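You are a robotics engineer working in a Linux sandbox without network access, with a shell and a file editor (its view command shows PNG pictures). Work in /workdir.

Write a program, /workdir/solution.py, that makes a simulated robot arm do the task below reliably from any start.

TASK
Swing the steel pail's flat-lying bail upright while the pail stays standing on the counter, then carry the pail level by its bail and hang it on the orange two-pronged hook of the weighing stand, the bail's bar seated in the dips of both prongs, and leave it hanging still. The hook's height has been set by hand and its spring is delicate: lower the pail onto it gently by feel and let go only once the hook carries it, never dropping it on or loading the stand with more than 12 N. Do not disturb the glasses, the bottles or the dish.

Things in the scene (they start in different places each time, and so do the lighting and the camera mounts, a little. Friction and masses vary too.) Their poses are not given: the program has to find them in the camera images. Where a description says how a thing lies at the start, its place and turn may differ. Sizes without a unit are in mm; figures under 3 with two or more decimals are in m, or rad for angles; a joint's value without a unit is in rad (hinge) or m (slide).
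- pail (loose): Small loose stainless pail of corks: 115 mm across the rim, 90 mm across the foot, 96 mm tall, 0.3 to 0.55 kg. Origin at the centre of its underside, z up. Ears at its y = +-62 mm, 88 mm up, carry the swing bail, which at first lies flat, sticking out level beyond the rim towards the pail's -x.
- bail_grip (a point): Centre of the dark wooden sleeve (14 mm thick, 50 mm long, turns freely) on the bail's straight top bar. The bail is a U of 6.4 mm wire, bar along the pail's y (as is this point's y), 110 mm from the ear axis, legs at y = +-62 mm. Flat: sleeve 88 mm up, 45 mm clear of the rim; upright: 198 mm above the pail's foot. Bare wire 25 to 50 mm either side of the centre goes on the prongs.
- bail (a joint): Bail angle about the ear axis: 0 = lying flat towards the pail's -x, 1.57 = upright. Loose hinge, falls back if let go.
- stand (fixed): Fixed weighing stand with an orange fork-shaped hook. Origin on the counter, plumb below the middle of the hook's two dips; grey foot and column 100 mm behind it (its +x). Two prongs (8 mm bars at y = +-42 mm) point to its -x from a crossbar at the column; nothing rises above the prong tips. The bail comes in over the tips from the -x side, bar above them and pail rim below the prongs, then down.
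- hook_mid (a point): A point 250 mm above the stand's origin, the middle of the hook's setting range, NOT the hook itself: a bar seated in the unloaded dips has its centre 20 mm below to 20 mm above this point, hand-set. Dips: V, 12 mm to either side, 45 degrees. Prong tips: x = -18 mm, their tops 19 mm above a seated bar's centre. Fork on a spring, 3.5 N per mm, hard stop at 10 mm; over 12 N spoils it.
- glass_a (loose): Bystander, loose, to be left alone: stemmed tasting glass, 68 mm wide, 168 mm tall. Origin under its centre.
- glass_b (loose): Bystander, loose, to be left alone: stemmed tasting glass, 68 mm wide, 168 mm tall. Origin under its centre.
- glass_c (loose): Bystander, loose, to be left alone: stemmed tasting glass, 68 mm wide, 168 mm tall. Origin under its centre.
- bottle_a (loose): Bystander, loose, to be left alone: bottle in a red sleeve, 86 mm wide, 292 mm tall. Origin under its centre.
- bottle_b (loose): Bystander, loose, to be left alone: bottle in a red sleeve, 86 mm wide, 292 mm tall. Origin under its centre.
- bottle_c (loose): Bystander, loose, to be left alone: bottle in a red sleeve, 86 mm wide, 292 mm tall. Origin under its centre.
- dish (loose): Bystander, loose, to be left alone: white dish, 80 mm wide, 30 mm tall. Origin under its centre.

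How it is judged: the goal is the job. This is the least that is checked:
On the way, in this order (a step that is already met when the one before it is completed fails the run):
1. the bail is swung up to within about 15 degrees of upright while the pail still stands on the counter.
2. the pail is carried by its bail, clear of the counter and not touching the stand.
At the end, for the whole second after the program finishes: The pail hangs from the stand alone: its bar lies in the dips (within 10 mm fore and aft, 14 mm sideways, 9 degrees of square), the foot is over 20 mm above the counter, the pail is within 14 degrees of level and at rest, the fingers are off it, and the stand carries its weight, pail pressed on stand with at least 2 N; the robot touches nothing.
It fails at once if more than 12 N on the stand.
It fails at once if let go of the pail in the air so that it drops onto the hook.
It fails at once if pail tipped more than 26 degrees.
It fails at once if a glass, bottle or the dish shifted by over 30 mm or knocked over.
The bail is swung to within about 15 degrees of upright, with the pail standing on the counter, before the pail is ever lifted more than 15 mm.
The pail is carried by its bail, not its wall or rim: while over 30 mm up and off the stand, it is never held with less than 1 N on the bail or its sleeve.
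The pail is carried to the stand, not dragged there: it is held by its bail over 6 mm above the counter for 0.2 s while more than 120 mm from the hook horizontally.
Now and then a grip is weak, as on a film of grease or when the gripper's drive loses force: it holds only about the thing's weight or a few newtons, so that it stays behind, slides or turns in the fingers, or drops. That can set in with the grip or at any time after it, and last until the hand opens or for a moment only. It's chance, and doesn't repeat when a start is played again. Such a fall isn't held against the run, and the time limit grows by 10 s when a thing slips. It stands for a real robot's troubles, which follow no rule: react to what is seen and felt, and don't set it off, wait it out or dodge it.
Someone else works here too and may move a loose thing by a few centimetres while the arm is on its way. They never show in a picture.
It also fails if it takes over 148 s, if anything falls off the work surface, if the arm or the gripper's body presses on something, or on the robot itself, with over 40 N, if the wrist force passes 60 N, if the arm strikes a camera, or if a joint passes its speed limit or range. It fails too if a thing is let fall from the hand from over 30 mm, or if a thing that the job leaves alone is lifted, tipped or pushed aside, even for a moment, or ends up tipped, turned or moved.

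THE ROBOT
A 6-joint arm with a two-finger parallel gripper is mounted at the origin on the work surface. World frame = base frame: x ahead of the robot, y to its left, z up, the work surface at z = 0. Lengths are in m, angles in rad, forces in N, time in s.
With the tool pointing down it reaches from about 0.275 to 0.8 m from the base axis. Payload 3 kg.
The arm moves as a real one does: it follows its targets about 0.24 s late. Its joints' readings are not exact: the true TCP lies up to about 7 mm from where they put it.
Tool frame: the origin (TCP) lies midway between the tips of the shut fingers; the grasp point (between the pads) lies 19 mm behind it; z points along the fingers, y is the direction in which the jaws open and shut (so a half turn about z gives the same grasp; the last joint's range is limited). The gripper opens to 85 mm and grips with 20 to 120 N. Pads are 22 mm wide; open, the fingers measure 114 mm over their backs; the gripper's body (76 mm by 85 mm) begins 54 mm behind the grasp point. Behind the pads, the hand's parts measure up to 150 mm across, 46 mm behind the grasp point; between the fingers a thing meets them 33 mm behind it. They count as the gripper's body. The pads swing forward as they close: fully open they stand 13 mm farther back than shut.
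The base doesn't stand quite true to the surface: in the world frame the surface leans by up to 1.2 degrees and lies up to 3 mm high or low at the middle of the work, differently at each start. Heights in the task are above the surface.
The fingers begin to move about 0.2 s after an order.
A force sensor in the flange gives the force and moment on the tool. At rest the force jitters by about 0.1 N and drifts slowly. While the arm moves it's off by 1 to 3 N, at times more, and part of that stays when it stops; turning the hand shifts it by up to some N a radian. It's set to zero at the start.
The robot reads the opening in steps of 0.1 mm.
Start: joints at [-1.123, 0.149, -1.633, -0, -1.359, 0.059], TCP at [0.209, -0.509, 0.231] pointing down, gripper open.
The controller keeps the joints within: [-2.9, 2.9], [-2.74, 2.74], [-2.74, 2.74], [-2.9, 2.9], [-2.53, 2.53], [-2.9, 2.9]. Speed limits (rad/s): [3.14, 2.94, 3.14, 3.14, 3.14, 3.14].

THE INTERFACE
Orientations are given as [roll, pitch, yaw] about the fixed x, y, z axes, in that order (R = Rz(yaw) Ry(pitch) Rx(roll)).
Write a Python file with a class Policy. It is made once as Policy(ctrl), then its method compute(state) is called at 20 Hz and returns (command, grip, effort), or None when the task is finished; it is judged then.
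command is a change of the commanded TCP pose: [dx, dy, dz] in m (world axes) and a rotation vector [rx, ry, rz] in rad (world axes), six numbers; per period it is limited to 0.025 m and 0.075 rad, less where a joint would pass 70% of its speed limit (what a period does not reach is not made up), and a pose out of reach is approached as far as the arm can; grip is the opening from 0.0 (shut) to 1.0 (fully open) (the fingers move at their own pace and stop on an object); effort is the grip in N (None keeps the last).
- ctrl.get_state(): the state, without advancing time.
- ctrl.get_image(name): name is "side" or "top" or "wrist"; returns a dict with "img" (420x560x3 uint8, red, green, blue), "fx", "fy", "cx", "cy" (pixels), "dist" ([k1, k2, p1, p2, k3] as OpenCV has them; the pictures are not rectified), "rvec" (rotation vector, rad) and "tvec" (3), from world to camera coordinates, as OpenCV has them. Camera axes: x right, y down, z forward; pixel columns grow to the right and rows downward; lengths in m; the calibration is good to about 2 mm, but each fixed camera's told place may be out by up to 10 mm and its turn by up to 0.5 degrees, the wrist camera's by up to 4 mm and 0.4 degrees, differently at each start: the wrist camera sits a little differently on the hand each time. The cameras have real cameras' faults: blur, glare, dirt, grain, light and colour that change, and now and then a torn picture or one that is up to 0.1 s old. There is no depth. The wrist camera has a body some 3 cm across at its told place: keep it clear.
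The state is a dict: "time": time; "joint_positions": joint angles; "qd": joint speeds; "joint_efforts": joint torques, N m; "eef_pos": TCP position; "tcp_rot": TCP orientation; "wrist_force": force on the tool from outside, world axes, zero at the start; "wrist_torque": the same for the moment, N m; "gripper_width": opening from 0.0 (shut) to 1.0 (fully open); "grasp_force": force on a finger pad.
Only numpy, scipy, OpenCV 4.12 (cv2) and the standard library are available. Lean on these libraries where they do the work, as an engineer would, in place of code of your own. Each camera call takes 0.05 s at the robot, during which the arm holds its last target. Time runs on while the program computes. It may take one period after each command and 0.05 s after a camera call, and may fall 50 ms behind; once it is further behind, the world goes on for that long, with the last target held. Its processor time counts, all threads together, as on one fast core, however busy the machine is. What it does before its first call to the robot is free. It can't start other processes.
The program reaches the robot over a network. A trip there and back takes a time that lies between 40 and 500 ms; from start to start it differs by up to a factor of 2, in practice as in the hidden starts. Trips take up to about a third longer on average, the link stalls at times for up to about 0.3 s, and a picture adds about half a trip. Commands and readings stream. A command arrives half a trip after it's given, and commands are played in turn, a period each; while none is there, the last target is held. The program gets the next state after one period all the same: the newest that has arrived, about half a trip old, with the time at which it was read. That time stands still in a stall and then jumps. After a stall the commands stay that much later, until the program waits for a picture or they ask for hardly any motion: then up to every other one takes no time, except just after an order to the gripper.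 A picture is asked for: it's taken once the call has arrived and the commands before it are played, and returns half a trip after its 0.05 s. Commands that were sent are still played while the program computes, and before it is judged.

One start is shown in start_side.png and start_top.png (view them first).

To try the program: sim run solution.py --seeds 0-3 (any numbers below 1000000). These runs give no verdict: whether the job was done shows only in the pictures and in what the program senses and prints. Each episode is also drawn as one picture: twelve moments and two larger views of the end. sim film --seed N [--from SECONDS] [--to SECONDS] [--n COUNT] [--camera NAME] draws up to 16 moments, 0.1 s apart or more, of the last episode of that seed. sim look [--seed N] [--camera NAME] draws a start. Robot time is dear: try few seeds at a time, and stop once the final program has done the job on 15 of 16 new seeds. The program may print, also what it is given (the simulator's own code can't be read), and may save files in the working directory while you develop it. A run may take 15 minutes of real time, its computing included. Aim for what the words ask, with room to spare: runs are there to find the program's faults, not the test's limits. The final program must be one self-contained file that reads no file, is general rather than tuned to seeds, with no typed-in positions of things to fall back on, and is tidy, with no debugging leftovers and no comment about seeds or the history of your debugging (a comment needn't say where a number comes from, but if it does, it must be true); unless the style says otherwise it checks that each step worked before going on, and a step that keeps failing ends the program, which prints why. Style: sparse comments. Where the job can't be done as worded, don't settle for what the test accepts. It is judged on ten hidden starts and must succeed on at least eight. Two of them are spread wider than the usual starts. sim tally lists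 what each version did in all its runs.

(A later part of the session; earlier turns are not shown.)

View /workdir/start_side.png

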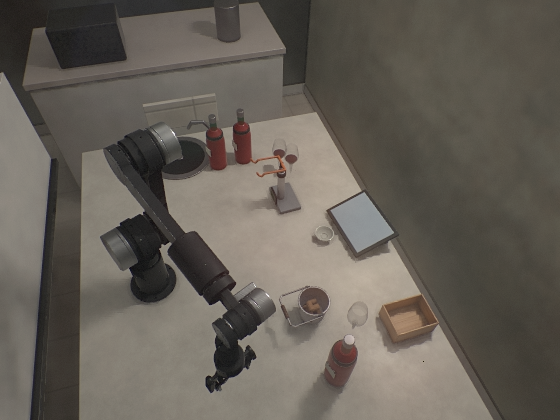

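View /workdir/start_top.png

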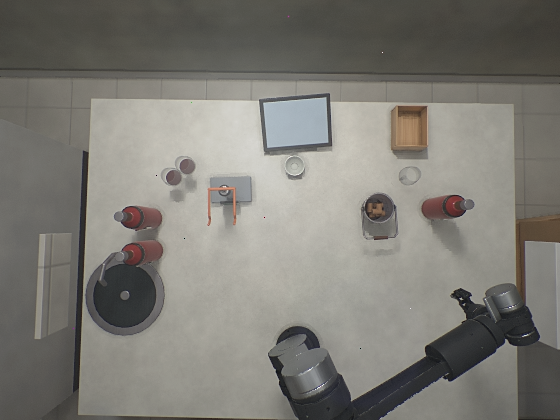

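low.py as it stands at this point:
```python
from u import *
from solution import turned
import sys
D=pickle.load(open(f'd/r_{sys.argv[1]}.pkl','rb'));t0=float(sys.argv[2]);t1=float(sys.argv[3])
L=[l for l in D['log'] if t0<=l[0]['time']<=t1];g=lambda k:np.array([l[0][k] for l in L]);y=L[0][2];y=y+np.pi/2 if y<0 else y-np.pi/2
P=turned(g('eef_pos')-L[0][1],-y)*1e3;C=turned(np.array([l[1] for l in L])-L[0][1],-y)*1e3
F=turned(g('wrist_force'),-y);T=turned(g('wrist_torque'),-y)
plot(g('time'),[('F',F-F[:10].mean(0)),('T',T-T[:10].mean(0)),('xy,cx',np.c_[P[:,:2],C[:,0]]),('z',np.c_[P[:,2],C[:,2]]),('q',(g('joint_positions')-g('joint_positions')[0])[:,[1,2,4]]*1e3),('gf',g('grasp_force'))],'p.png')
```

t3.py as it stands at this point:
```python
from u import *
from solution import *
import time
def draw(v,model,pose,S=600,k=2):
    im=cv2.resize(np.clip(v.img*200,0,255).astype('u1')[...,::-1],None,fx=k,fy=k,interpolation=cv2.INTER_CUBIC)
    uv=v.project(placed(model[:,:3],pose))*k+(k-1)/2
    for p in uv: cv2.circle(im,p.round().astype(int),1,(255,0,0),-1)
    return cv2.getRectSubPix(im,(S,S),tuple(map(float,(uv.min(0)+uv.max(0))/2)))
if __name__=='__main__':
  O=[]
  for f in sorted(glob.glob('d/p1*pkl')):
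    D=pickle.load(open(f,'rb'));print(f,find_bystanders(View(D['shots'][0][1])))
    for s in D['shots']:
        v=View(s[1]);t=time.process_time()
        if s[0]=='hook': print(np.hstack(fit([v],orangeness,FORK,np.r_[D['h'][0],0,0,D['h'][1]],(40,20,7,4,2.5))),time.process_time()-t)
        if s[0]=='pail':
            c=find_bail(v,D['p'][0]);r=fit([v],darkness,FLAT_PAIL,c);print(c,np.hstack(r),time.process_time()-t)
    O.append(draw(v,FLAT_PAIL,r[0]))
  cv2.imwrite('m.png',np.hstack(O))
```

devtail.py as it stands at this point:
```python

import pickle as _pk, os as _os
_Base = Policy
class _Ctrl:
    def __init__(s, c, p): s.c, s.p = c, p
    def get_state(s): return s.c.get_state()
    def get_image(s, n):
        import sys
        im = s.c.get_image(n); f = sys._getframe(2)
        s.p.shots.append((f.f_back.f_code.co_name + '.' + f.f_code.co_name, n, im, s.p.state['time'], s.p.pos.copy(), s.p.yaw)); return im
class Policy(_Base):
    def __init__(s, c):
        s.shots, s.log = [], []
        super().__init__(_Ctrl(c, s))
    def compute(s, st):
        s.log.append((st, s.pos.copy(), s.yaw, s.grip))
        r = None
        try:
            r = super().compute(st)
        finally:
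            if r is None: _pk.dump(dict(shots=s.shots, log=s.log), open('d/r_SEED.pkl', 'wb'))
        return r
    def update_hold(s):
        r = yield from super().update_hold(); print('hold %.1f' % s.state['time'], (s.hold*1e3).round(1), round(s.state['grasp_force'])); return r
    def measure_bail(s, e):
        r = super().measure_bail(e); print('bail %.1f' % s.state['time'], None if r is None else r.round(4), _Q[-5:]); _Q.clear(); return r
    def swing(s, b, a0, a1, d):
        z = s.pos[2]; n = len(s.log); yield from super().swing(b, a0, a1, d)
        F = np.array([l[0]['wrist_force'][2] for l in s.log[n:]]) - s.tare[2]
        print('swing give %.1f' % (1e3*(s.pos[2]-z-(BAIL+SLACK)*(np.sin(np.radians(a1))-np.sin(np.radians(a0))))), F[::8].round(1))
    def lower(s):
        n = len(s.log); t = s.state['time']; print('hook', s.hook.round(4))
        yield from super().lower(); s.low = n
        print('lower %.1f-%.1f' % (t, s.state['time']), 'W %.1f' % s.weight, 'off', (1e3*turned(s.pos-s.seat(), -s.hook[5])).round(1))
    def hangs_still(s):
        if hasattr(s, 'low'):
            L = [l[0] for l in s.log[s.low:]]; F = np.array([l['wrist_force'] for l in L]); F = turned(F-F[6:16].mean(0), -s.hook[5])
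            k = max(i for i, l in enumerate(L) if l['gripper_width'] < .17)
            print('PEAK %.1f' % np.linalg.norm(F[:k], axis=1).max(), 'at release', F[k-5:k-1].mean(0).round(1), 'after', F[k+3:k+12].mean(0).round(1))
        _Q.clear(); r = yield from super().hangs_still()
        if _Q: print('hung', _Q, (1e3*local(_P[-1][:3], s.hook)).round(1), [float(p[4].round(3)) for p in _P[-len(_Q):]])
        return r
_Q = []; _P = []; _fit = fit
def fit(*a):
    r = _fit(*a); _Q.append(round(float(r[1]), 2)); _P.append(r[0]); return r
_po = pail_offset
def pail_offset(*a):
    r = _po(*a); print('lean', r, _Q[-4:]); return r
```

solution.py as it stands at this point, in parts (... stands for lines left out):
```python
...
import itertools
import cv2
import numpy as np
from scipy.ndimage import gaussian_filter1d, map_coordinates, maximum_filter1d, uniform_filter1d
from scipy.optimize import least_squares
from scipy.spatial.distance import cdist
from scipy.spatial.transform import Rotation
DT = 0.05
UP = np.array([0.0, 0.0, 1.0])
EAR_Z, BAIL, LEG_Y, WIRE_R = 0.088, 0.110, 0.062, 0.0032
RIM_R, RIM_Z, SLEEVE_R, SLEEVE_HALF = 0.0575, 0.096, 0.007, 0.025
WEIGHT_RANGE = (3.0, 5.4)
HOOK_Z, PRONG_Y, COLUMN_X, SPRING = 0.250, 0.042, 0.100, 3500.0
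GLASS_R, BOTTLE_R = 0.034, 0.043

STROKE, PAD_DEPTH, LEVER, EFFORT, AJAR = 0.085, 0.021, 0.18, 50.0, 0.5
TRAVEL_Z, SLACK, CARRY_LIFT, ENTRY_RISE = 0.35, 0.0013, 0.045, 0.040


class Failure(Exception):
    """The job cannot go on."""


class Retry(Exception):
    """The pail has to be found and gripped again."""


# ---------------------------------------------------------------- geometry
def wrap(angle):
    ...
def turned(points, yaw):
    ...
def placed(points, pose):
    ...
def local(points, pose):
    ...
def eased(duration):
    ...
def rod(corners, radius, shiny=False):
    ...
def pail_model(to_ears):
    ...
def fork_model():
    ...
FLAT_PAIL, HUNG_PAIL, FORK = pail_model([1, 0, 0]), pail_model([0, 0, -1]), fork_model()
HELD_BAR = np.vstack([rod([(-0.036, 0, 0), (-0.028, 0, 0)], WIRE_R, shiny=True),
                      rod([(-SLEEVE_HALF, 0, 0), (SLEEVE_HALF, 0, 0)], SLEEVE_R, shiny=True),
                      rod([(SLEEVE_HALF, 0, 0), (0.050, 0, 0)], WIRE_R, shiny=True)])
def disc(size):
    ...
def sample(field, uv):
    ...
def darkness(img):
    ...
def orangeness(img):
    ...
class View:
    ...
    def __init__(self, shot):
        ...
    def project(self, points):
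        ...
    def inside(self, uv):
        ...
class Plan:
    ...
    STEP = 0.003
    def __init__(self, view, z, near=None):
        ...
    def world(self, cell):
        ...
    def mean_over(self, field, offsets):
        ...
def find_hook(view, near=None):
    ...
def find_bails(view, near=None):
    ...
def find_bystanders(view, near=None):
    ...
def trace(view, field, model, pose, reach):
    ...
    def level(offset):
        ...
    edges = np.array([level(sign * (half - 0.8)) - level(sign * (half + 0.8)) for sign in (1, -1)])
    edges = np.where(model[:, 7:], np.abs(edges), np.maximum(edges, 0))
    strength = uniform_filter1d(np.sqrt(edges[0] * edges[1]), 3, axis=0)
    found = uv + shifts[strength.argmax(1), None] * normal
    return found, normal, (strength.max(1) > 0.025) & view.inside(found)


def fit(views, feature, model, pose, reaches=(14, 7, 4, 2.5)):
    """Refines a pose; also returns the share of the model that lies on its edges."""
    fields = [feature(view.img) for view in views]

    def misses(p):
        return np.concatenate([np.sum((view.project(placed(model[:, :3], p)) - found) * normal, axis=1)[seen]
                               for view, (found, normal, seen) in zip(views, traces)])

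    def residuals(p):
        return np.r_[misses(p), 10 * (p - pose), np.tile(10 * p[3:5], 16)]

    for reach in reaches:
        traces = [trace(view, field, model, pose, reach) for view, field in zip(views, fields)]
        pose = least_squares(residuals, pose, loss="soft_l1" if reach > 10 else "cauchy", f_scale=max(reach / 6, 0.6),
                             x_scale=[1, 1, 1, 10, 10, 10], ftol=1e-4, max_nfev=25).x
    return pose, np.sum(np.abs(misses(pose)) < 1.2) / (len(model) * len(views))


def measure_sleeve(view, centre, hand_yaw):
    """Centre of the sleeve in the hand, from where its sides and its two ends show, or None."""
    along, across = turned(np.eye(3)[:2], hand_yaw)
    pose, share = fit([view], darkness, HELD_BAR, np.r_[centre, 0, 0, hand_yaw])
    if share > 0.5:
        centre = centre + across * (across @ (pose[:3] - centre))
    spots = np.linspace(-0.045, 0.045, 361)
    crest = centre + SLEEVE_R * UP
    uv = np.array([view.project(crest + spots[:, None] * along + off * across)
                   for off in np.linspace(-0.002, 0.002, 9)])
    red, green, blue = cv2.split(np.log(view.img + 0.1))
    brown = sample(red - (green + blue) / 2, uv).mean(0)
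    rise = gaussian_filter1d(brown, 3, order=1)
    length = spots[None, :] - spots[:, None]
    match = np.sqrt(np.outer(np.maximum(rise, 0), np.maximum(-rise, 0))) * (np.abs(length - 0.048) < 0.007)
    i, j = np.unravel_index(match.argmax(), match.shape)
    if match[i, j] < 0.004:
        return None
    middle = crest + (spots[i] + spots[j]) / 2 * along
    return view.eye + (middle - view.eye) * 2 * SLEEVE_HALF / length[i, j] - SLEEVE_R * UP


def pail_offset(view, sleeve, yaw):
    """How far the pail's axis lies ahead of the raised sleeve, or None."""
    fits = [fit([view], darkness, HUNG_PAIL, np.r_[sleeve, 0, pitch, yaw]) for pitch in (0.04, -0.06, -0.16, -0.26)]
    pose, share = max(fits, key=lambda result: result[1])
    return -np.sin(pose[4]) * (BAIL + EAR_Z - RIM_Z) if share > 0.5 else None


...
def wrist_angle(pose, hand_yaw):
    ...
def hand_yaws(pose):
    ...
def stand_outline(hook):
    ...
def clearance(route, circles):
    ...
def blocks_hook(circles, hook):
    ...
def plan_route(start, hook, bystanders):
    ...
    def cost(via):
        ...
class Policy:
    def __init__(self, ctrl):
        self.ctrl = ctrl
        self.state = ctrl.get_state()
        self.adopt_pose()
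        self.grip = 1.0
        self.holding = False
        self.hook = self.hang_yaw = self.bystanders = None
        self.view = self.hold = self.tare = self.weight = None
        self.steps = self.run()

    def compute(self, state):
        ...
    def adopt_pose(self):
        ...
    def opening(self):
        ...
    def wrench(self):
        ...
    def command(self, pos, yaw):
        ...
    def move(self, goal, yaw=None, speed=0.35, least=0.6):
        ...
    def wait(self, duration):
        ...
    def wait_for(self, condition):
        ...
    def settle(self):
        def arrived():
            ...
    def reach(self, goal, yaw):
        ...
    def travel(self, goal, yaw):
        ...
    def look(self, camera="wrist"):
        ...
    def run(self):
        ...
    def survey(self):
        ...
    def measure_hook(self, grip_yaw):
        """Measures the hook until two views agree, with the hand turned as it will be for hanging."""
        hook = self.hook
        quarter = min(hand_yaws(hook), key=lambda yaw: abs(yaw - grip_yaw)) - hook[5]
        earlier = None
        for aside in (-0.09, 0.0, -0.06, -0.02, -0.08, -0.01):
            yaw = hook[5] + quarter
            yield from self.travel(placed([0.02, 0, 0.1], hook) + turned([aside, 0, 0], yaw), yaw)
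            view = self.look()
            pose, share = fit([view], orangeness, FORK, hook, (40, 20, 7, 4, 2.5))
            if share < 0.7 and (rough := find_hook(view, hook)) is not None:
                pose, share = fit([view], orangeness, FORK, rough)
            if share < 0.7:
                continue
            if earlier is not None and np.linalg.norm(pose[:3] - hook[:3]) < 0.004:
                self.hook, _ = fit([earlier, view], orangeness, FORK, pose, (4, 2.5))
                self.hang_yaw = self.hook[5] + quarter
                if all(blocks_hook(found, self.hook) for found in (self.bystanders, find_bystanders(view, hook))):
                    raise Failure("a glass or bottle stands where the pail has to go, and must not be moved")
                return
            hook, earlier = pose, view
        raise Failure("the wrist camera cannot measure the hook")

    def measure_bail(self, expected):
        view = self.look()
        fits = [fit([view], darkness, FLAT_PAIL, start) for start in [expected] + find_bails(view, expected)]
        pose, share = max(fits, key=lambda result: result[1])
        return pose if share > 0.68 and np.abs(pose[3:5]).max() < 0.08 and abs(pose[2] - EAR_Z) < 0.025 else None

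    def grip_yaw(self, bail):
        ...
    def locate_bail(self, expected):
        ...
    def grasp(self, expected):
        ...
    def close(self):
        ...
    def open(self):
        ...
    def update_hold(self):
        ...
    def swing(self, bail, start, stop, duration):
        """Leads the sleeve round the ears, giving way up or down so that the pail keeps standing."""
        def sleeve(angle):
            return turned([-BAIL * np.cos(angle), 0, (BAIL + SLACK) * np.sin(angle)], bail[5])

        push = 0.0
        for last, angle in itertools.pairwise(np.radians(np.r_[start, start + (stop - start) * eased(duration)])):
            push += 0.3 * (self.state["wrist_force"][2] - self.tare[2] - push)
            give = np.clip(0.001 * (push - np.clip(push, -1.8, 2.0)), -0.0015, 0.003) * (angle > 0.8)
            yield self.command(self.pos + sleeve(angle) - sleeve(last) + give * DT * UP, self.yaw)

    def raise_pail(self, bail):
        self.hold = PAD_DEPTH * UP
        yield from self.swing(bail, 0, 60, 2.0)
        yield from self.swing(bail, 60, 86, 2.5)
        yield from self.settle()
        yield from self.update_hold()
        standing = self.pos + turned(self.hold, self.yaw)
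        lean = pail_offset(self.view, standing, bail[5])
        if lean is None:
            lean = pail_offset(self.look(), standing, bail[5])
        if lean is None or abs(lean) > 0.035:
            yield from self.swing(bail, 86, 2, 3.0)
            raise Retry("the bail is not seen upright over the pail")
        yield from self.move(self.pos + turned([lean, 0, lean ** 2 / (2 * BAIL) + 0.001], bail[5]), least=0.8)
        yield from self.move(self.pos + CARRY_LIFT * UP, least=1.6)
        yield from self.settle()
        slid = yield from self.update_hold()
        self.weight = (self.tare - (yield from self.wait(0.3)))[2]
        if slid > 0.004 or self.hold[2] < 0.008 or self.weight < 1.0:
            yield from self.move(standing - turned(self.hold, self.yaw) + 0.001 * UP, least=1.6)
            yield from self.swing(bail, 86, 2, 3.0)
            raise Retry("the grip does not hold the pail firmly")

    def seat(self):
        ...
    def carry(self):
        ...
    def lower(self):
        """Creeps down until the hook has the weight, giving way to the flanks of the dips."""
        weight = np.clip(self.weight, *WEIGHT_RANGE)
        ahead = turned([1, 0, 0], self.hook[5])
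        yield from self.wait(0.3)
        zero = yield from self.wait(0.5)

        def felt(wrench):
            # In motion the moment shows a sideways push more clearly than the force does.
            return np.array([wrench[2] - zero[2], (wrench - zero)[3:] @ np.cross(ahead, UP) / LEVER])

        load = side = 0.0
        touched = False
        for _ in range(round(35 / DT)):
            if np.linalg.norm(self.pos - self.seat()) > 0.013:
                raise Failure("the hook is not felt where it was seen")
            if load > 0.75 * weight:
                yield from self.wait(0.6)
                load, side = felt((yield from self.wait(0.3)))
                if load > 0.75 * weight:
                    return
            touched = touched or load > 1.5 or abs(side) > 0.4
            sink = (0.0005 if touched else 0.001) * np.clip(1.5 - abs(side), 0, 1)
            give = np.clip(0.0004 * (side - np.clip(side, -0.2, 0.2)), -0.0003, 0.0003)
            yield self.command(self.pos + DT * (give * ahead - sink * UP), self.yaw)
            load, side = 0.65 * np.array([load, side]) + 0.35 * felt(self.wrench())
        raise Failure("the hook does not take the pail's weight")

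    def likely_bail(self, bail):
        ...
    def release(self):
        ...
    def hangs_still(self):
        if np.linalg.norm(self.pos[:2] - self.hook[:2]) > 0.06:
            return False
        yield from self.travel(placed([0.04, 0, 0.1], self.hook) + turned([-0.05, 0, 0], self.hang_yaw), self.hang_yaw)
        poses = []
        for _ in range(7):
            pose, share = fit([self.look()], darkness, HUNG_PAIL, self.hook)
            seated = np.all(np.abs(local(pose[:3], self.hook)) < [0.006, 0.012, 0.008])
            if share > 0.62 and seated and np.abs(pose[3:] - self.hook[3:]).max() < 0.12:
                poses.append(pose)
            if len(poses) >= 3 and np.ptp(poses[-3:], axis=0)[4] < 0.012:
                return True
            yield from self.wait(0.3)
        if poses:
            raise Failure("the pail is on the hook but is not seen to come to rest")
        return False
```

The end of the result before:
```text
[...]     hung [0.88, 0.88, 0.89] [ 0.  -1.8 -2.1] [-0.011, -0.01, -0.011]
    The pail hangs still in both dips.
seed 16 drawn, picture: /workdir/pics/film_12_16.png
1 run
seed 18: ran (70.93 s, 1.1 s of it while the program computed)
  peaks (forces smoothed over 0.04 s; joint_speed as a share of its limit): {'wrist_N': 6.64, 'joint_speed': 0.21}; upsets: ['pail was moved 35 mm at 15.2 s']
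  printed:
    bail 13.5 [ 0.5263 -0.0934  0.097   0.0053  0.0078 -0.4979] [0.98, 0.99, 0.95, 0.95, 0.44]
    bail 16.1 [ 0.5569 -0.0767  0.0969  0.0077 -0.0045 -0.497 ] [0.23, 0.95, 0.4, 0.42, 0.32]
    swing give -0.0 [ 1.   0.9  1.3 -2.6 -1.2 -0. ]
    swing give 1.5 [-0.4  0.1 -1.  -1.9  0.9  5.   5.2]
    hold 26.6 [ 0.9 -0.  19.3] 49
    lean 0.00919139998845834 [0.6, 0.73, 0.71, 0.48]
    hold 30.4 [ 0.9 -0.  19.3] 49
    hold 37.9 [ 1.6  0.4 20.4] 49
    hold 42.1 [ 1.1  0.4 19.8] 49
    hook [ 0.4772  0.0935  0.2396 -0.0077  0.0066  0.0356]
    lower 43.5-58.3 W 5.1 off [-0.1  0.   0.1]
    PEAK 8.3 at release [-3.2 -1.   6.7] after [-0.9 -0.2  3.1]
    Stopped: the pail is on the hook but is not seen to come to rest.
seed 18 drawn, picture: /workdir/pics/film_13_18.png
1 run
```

```bash
cd /workdir; python3 low.py 18 43.5 60; cp p.png p2.png; python3 low.py 4 44.2 65.6; cat > t6.py <<'E'
from t3 import *
D=pickle.load(open('d/r_18.pkl','rb'));h=np.array([ 0.4772,0.0935,0.2396,-0.0077,0.0066,0.0356]);O=[]
for s in D['shots'][-6:]:
    v=View(s[2]);b=fit([v],darkness,HUNG_PAIL,h);print(s[3],np.hstack(b),local(b[0][:3],h));O+=[draw(v,HUNG_PAIL,b[0],560,3)]
cv2.imwrite('m.png',np.vstack([np.hstack(O[:3]),np.hstack(O[3:])]))
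for sd,tl in((3,44.2),(11,41.9),(4,44.2),(13,46.8),(16,40.6),(18,43.5)):
    L=pickle.load(open(f'd/r_{sd}.pkl','rb'))['log'];g=lambda k:np.array([l[0][k] for l in L]);F=g('wrist_force')[:,2];t=g('time');w=np.flatnonzero(g('gripper_width')<.17)
    c=[l[3] for l in L].index(0.);tare=F[c-6:c].mean();z=F[(t>tl+.3)&(t<tl+.8)].mean()
    print(sd,'tare-zero %.1f'%(tare-z),'after-zero %.1f'%(F[w[-1]+2:w[-1]+12].mean()-z),'creep-zero %.1f'%(F[(t>tl+2)&(t<tl+4)].mean()-z), 'end-zero %.1f'%(F[-10:].mean()-z))
E
python3 t6.py
```

View /workdir/m.png

View /workdir/p.png

View /workdir/p2.png

```text
63.5083 [ 0.4663  0.0987  0.1724 -0.0378  0.0222  0.0309  0.6364] [-0.0103  0.0061 -0.0672]
64.425 [ 0.4678  0.0977  0.1812 -0.0435  0.0246  0.0347  0.5974] [-0.0088  0.005  -0.0584]
65.2833 [ 0.4657  0.1003  0.1675 -0.0484  0.0242  0.0385  0.6364] [-0.0108  0.0077 -0.0721]
66.2083 [ 0.4662  0.1003  0.1711 -0.0494  0.0189  0.0403  0.6169] [-0.0103  0.0077 -0.0685]
67.3583 [ 0.4656  0.0984  0.1724 -0.0375  0.0172  0.0181  0.5974] [-0.011   0.0058 -0.0672]
68.175 [ 0.4772  0.0927  0.2379 -0.0076 -0.0305  0.0368  0.9026] [-0.0001 -0.0007 -0.0017]
3 tare-zero 3.7 after-zero 3.4 creep-zero 3.2 end-zero 3.4
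11 tare-zero 3.4 after-zero 3.7 creep-zero -0.4 end-zero 2.9
4 tare-zero 4.3 after-zero 3.8 creep-zero -0.7 end-zero 4.0
13 tare-zero 4.0 after-zero 3.7 creep-zero 0.1 end-zero 3.2
16 tare-zero 3.9 after-zero 3.8 creep-zero -0.1 end-zero 3.6
18 tare-zero 4.4 after-zero 3.1 creep-zero -0.0 end-zero 3.7
```

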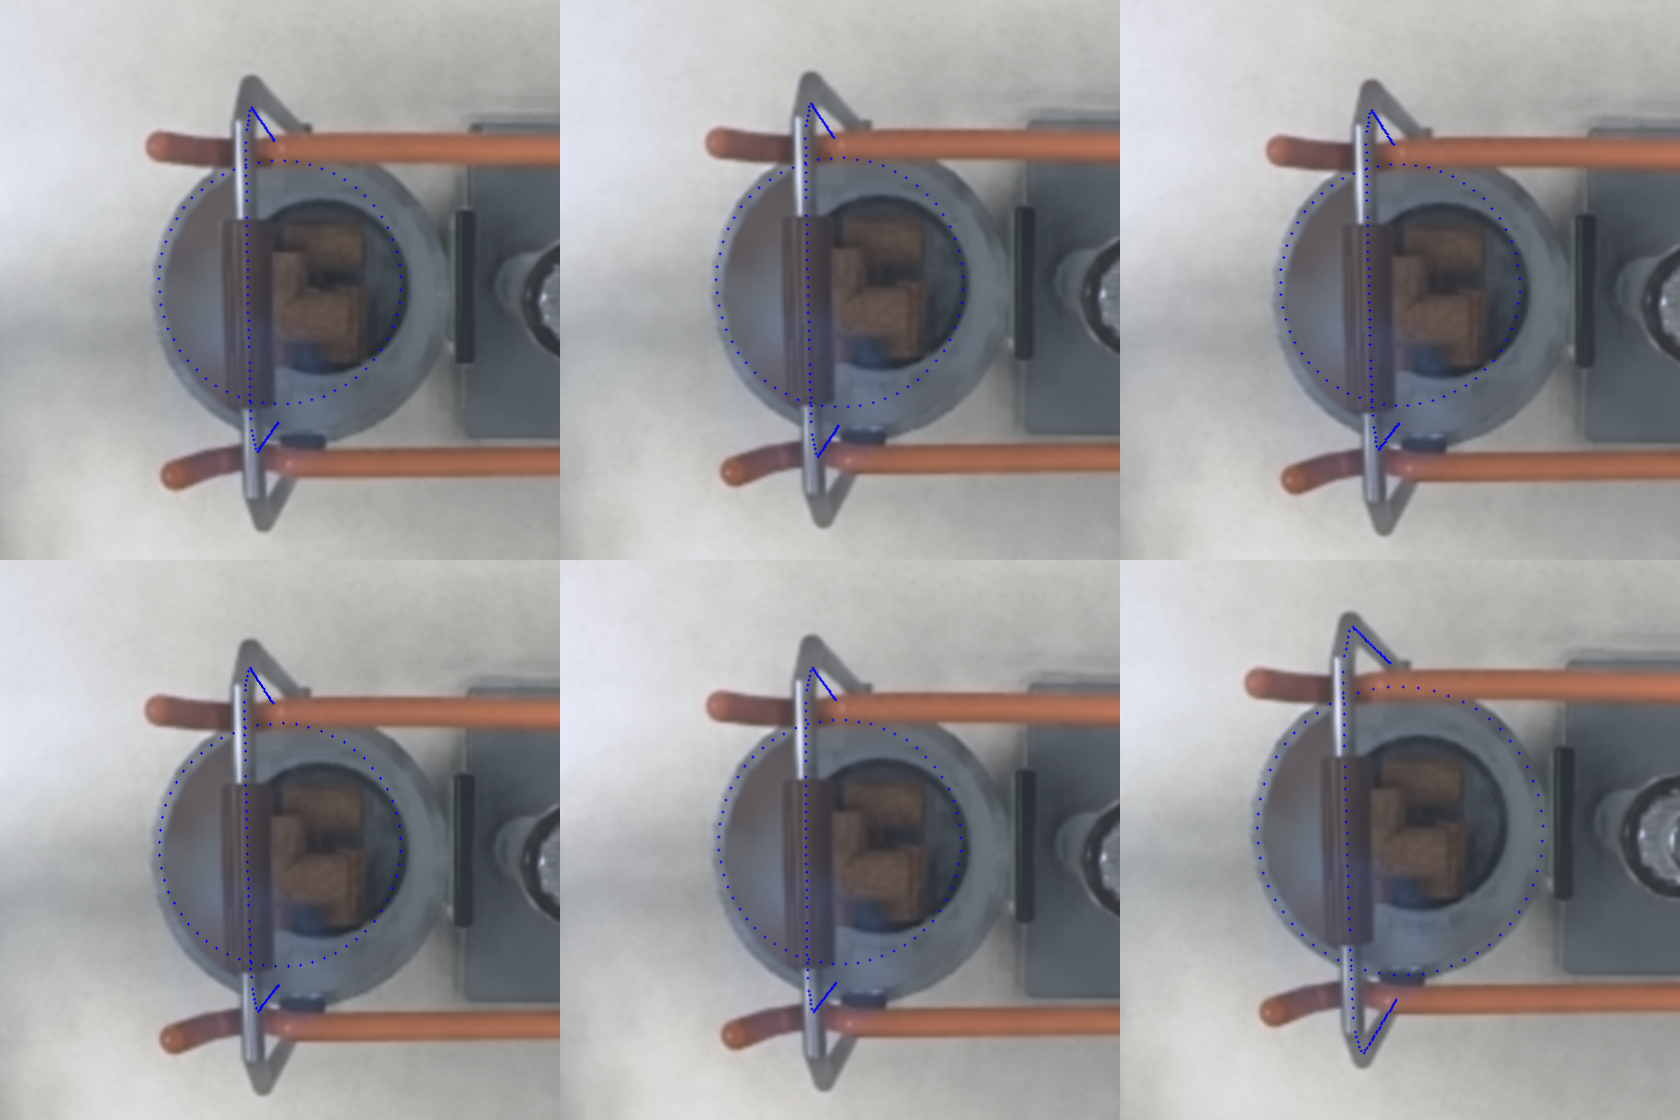

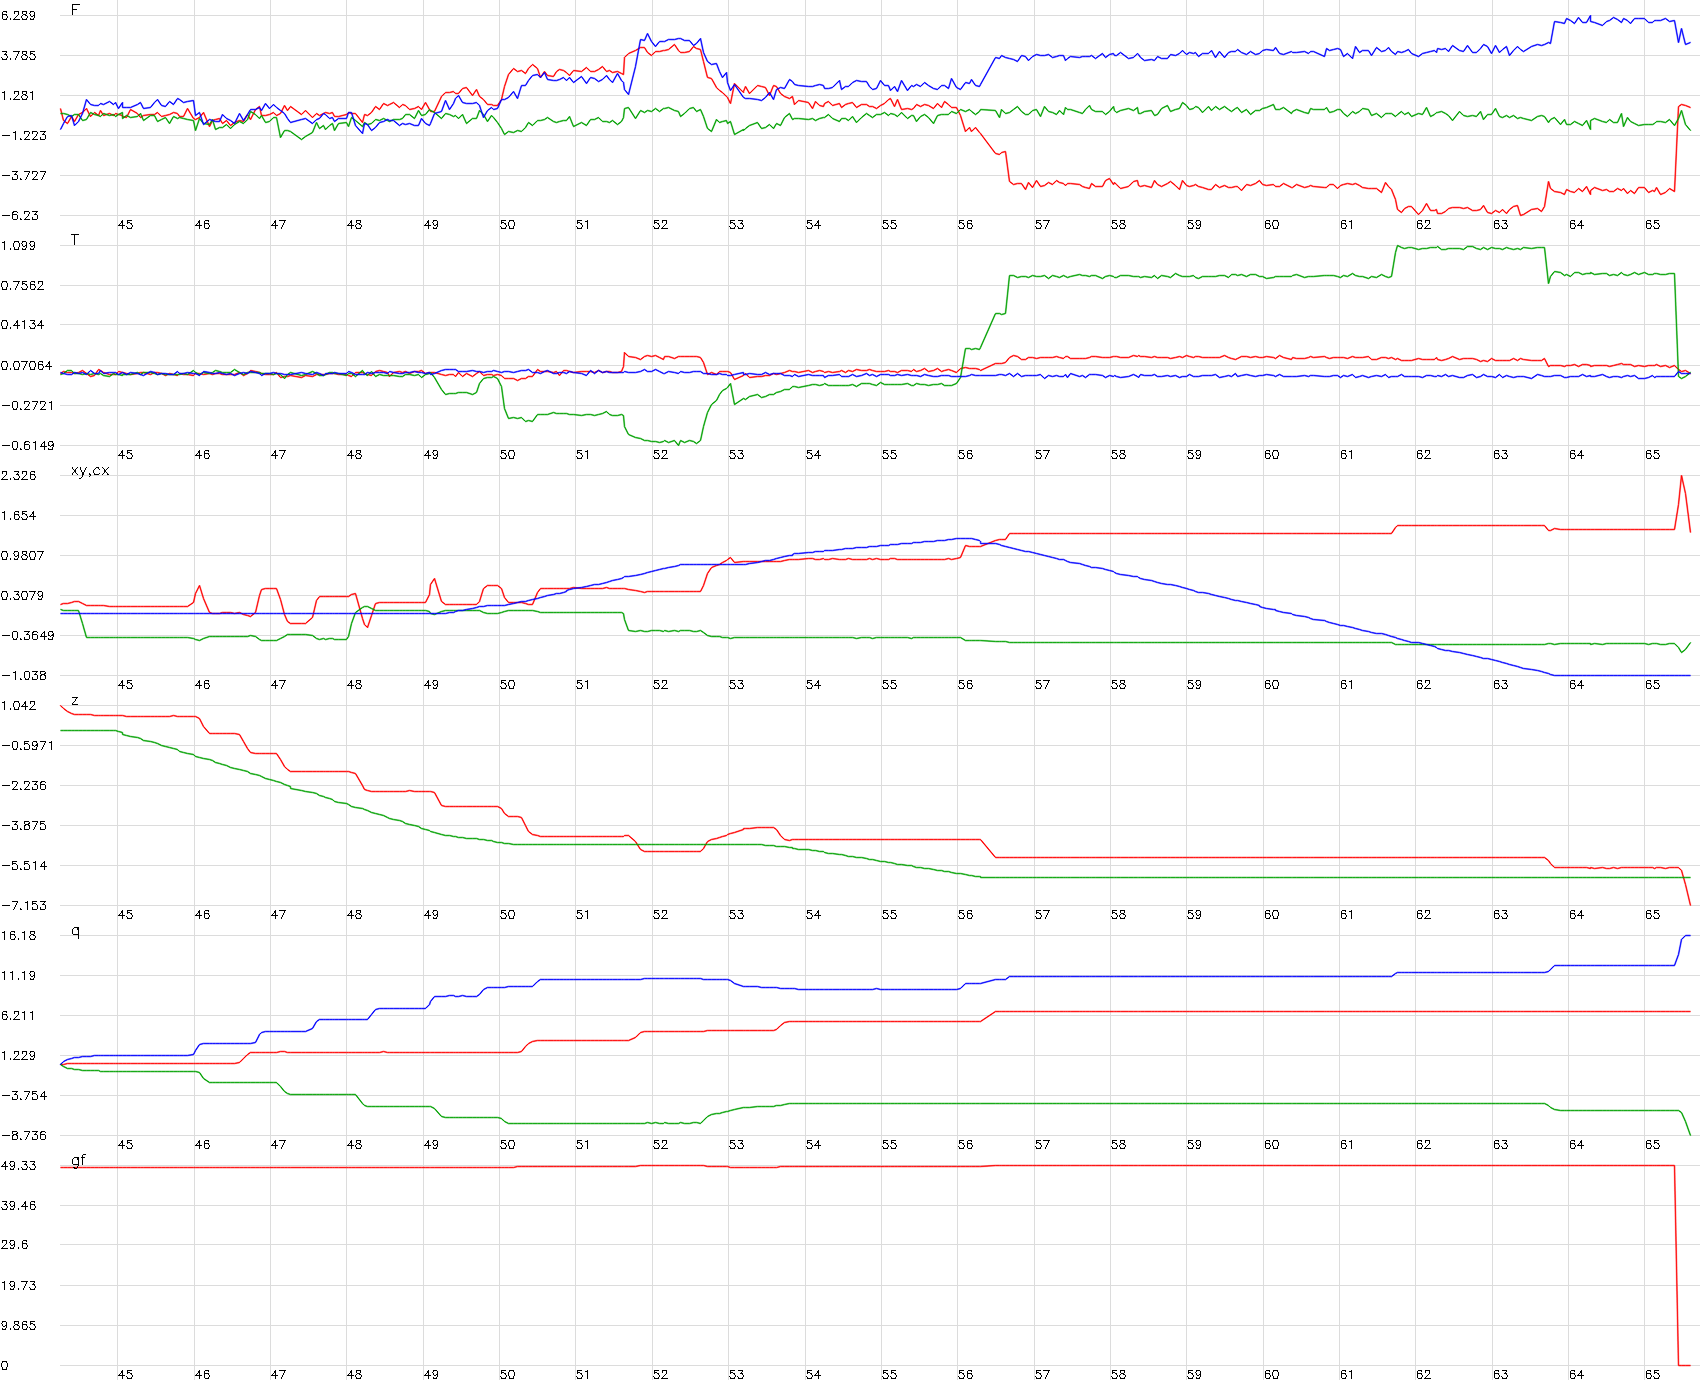

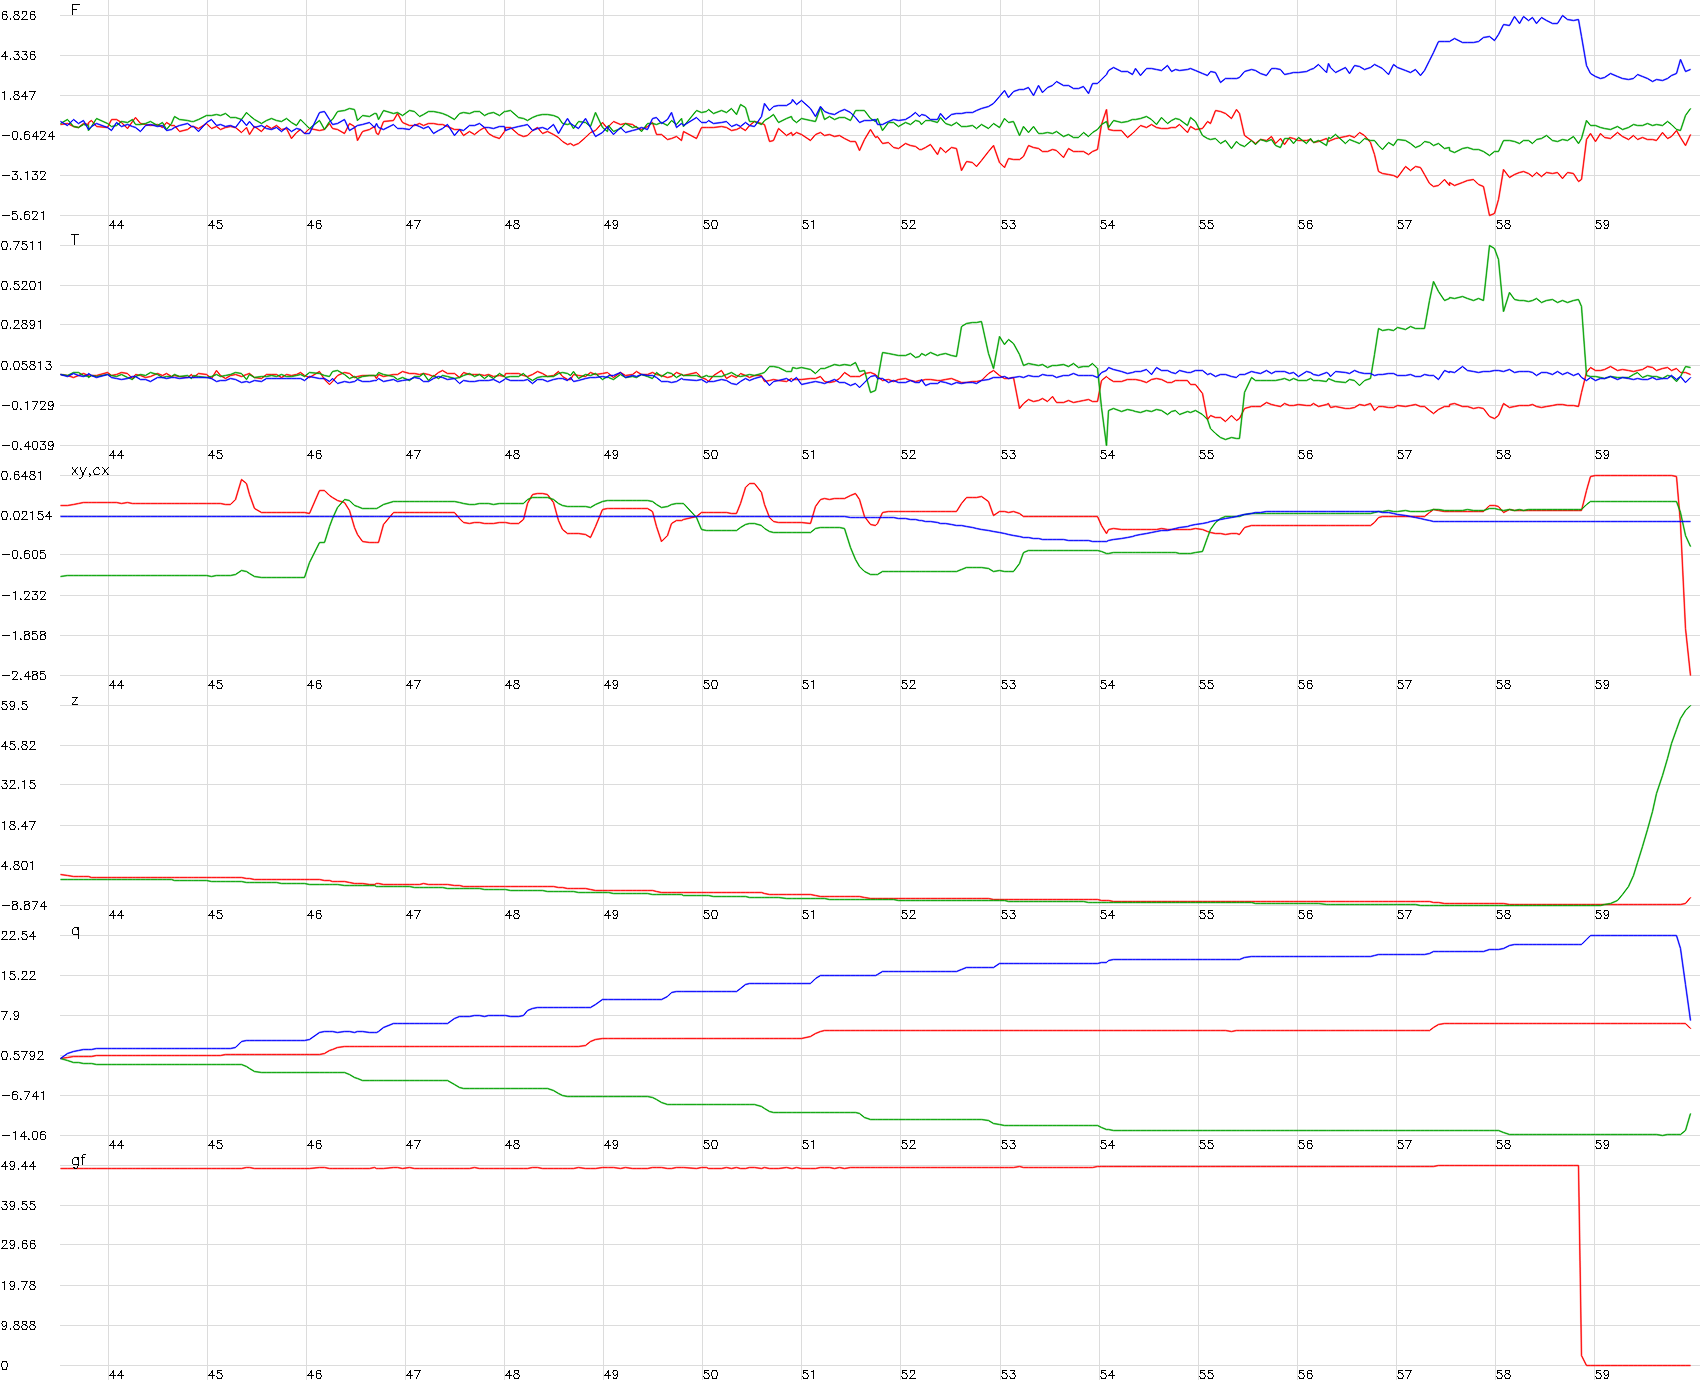

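```bash
cd /workdir; python3 - <<'E'
s=open('solution.py').read()
def R(a,b):
    global s
    assert a in s,a
    s=s.replace(a,b)
R("(BAIL + SLACK) * np.sin(angle)","rise * np.sin(angle)")
R('''        def sleeve(angle):''','''        rise = BAIL * (1 - np.clip(bail[4], -0.015, 0.035)) + SLACK

        def sleeve(angle):''')
R("0.35, 0.0013,","0.35, 0.002,")
R('''    fits = [fit([view], darkness, HUNG_PAIL, np.r_[sleeve, 0, pitch, yaw]) for pitch in (0.04, -0.06, -0.16, -0.26)]
    pose, share = max(fits, key=lambda result: result[1])
''','''    pose, share = best_fit(view, HUNG_PAIL, [np.r_[sleeve, 0, pitch, yaw] for pitch in np.arange(-0.3, 0.11, 0.05)], NEAR)
''')
R('''        fits = [fit([view], darkness, FLAT_PAIL, start) for start in [expected] + find_bails(view, expected)]
        pose, share = max(fits, key=lambda result: result[1])
''','''        pose, share = best_fit(view, FLAT_PAIL, [expected] + find_bails(view, expected), WIDE)
''')
R('''def measure_sleeve(''','''def best_fit(view, model, starts, reaches):
    return max((fit([view], darkness, model, start, reaches) for start in starts), key=lambda result: result[1])


def measure_sleeve(''')
R("reaches=(14, 7, 4, 2.5)","reaches=WIDE")
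R("hook, (40, 20, 7, 4, 2.5))","hook, (40, 20) + WIDE)")
R("pose, (4, 2.5))","pose, NEAR)")
R('''

class Failure''','''WIDE, NEAR = (14, 7, 4, 2.5), (5, 3.5, 2.5)  # edge search per round of a fit, in pixels


class Failure''')
R("pose, share = fit([self.look()], darkness, HUNG_PAIL, self.hook)","pose, share = best_fit(self.look(), HUNG_PAIL, starts, NEAR)")
R('''        poses = []
''','''        starts = [np.r_[placed([0, y, -0.002], self.hook), 0, 0, self.hook[5]] for y in (-0.007, 0, 0.007)]
        poses = []
''')
R('''        self.weight = (self.tare - (yield from self.wait(0.3)))[2]
        if slid > 0.004 or self.hold[2] < 0.008 or self.weight < 1.0:''','''        weight = (self.tare - (yield from self.wait(0.3)))[2]
        if slid > 0.004 or self.hold[2] < 0.008 or weight < 1.0:''')
R(" = self.weight = None"," = None")
R('''        weight = np.clip(self.weight, *WEIGHT_RANGE)
''','')
R('''        zero = yield from self.wait(0.5)
''','''        zero = yield from self.wait(0.5)
        enough = 0.8 * np.clip(self.tare[2] - zero[2], *WEIGHT_RANGE)
''')
R('''            if load > 0.75 * weight:
                yield from self.wait(0.6)
                load, side = felt((yield from self.wait(0.3)))
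                if load > 0.75 * weight:''','''            if load > enough:
                load, side = felt((yield from self.wait(0.25)))
                if load > enough:''')
R("np.clip(1.5 - abs(side), 0, 1)","np.clip(1.5 - abs(side), 0.3, 1)")
R('''            yield self.command(self.pos + DT * (give''','''            if np.sign(give) * (self.pos - self.state["eef_pos"]) @ ahead > 0.0005:
                give = 0.0  # the joints are sticking: don't wind them up
            yield self.command(self.pos + DT * (give''')
open('solution.py','w').write(s)
d=open('devtail.py').read()
d=d.replace("s.weight","(s.tare[2]-np.mean([l[0]['wrist_force'][2] for l in s.log[n+6:n+16]]))").replace("(BAIL+SLACK)","(BAIL*(1-np.clip(b[4],-.015,.035))+SLACK)").replace("_Q[-4:]","max(_Q[-9:])").replace(", [float(p[4].round(3)) for p in _P[-len(_Q):]]","").replace("_P[-1][:3]","_P[-2][:3]")
open('devtail.py','w').write(d)
E
cat > inj.py <<'E'
_B2 = Policy
class Policy(_B2):
    k = None
    def PHASE(s, *a):
        if s.k is None: s.k = -int(DELAY/DT)
        return (yield from super().PHASE(*a))
    def compute(s, st):
        r = super().compute(st)
        if s.k is not None and r:
            s.k += 1
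            if s.k == 0: print('INJECT', st['time'])
            if 0 <= s.k < 8: return r[0], .24, r[2]
        return r
E
cat > inj.sh <<'E'
(cat solution.py; sed "s/SEED/$1/" devtail.py; sed "s/PHASE/$2/g;s/DELAY/$3/" inj.py) > dev_inject.py; sim run dev_inject.py --seeds $1
E
bash inj.sh 5 carry 2.0; bash inj.sh 6 raise_pail 4.4
```

```text
seed 5: ran (49.71 s, 1.25 s of it while the program computed)
  peaks (forces smoothed over 0.04 s; joint_speed as a share of its limit): {'wrist_N': 6.98, 'joint_speed': 0.26}
  printed:
    bail 14.2 [ 0.3549 -0.2576  0.0834  0.0018  0.0189 -0.2931] [1.0, 1.0, 0.95, 0.95, 0.39]
    bail 16.9 [ 0.3553 -0.2577  0.0837  0.0155  0.0191 -0.2892] [0.89, 0.89, 0.47]
    swing give -0.0 [ 1.6  1.8  0.6 -1.7 -2.2 -2. ]
    swing give 0.8 [-1.3 -0.8 -2.8 -2.7  0.2  5.7  6.3]
    hold 26.6 [-0.  -0.  15.6] 49
    lean 0.008638863917115974 0.67
    hold 30.5 [ 0.2 -0.  15.6] 49
    INJECT 32.7167
    Setback: the sleeve slipped out of the fingers.
    bail 39.6 None [0.05, 0.34, 0.37, 0.42]
    bail 42.6 None [0.0]
    bail 45.1 None [0.0, 0.31]
    bail 47.6 None [0.0, 0.47]
    Stopped: the wrist camera finds no standing pail with its bail flat.
seed 5 drawn, picture: /workdir/pics/film_14_5.png
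1 run
seed 6: ran (64.97 s, 1.16 s of it while the program computed)
  peaks (forces smoothed over 0.04 s; joint_speed as a share of its limit): {'wrist_N': 3.6, 'joint_speed': 0.3}
  printed:
    bail 13.6 [ 0.4108  0.1364  0.0991 -0.0024  0.0279 -0.5198] [0.99, 1.0, 0.94, 0.94, 0.53]
    bail 16.5 [ 0.4106  0.137   0.0992 -0.0046  0.0245 -0.5181] [0.9, 0.9, 0.4, 0.46]
    swing give -0.1 [ 1.3  1.6  1.5 -1.6 -1.4 -1.4]
    INJECT 25.95
    swing give 0.0 [-2.1 -0.6 -1.3 -1.4 -0.4 -0.1 -0.3]
    hold 27.7 [ 0.  -0.  18.1] 49
    lean 0.006498039062913961 0.64
    hold 31.9 [-0.7 -0.  17.5] 49
    hold 38.8 [ 0.5 -0.  18.6] 49
    hold 43.4 [ 0.2 -0.  18.6] 49
    hook [ 0.5723 -0.1162  0.2403  0.002   0.031  -0.1067]
    lower 44.9-55.5 W 3.7 off [0.6 0.  1.1]
    PEAK 5.6 at release [ 3.2 -1.9  3.7] after [-0.3 -0.3  2.8]
    hung [0.88, 0.87, 0.86, 0.88, 0.88, 0.88, 0.88, 0.89, 0.88] [ 0.3  0.2 -2. ]
    The pail hangs still in both dips.
seed 6 drawn, picture: /workdir/pics/film_15_6.png
1 run
```

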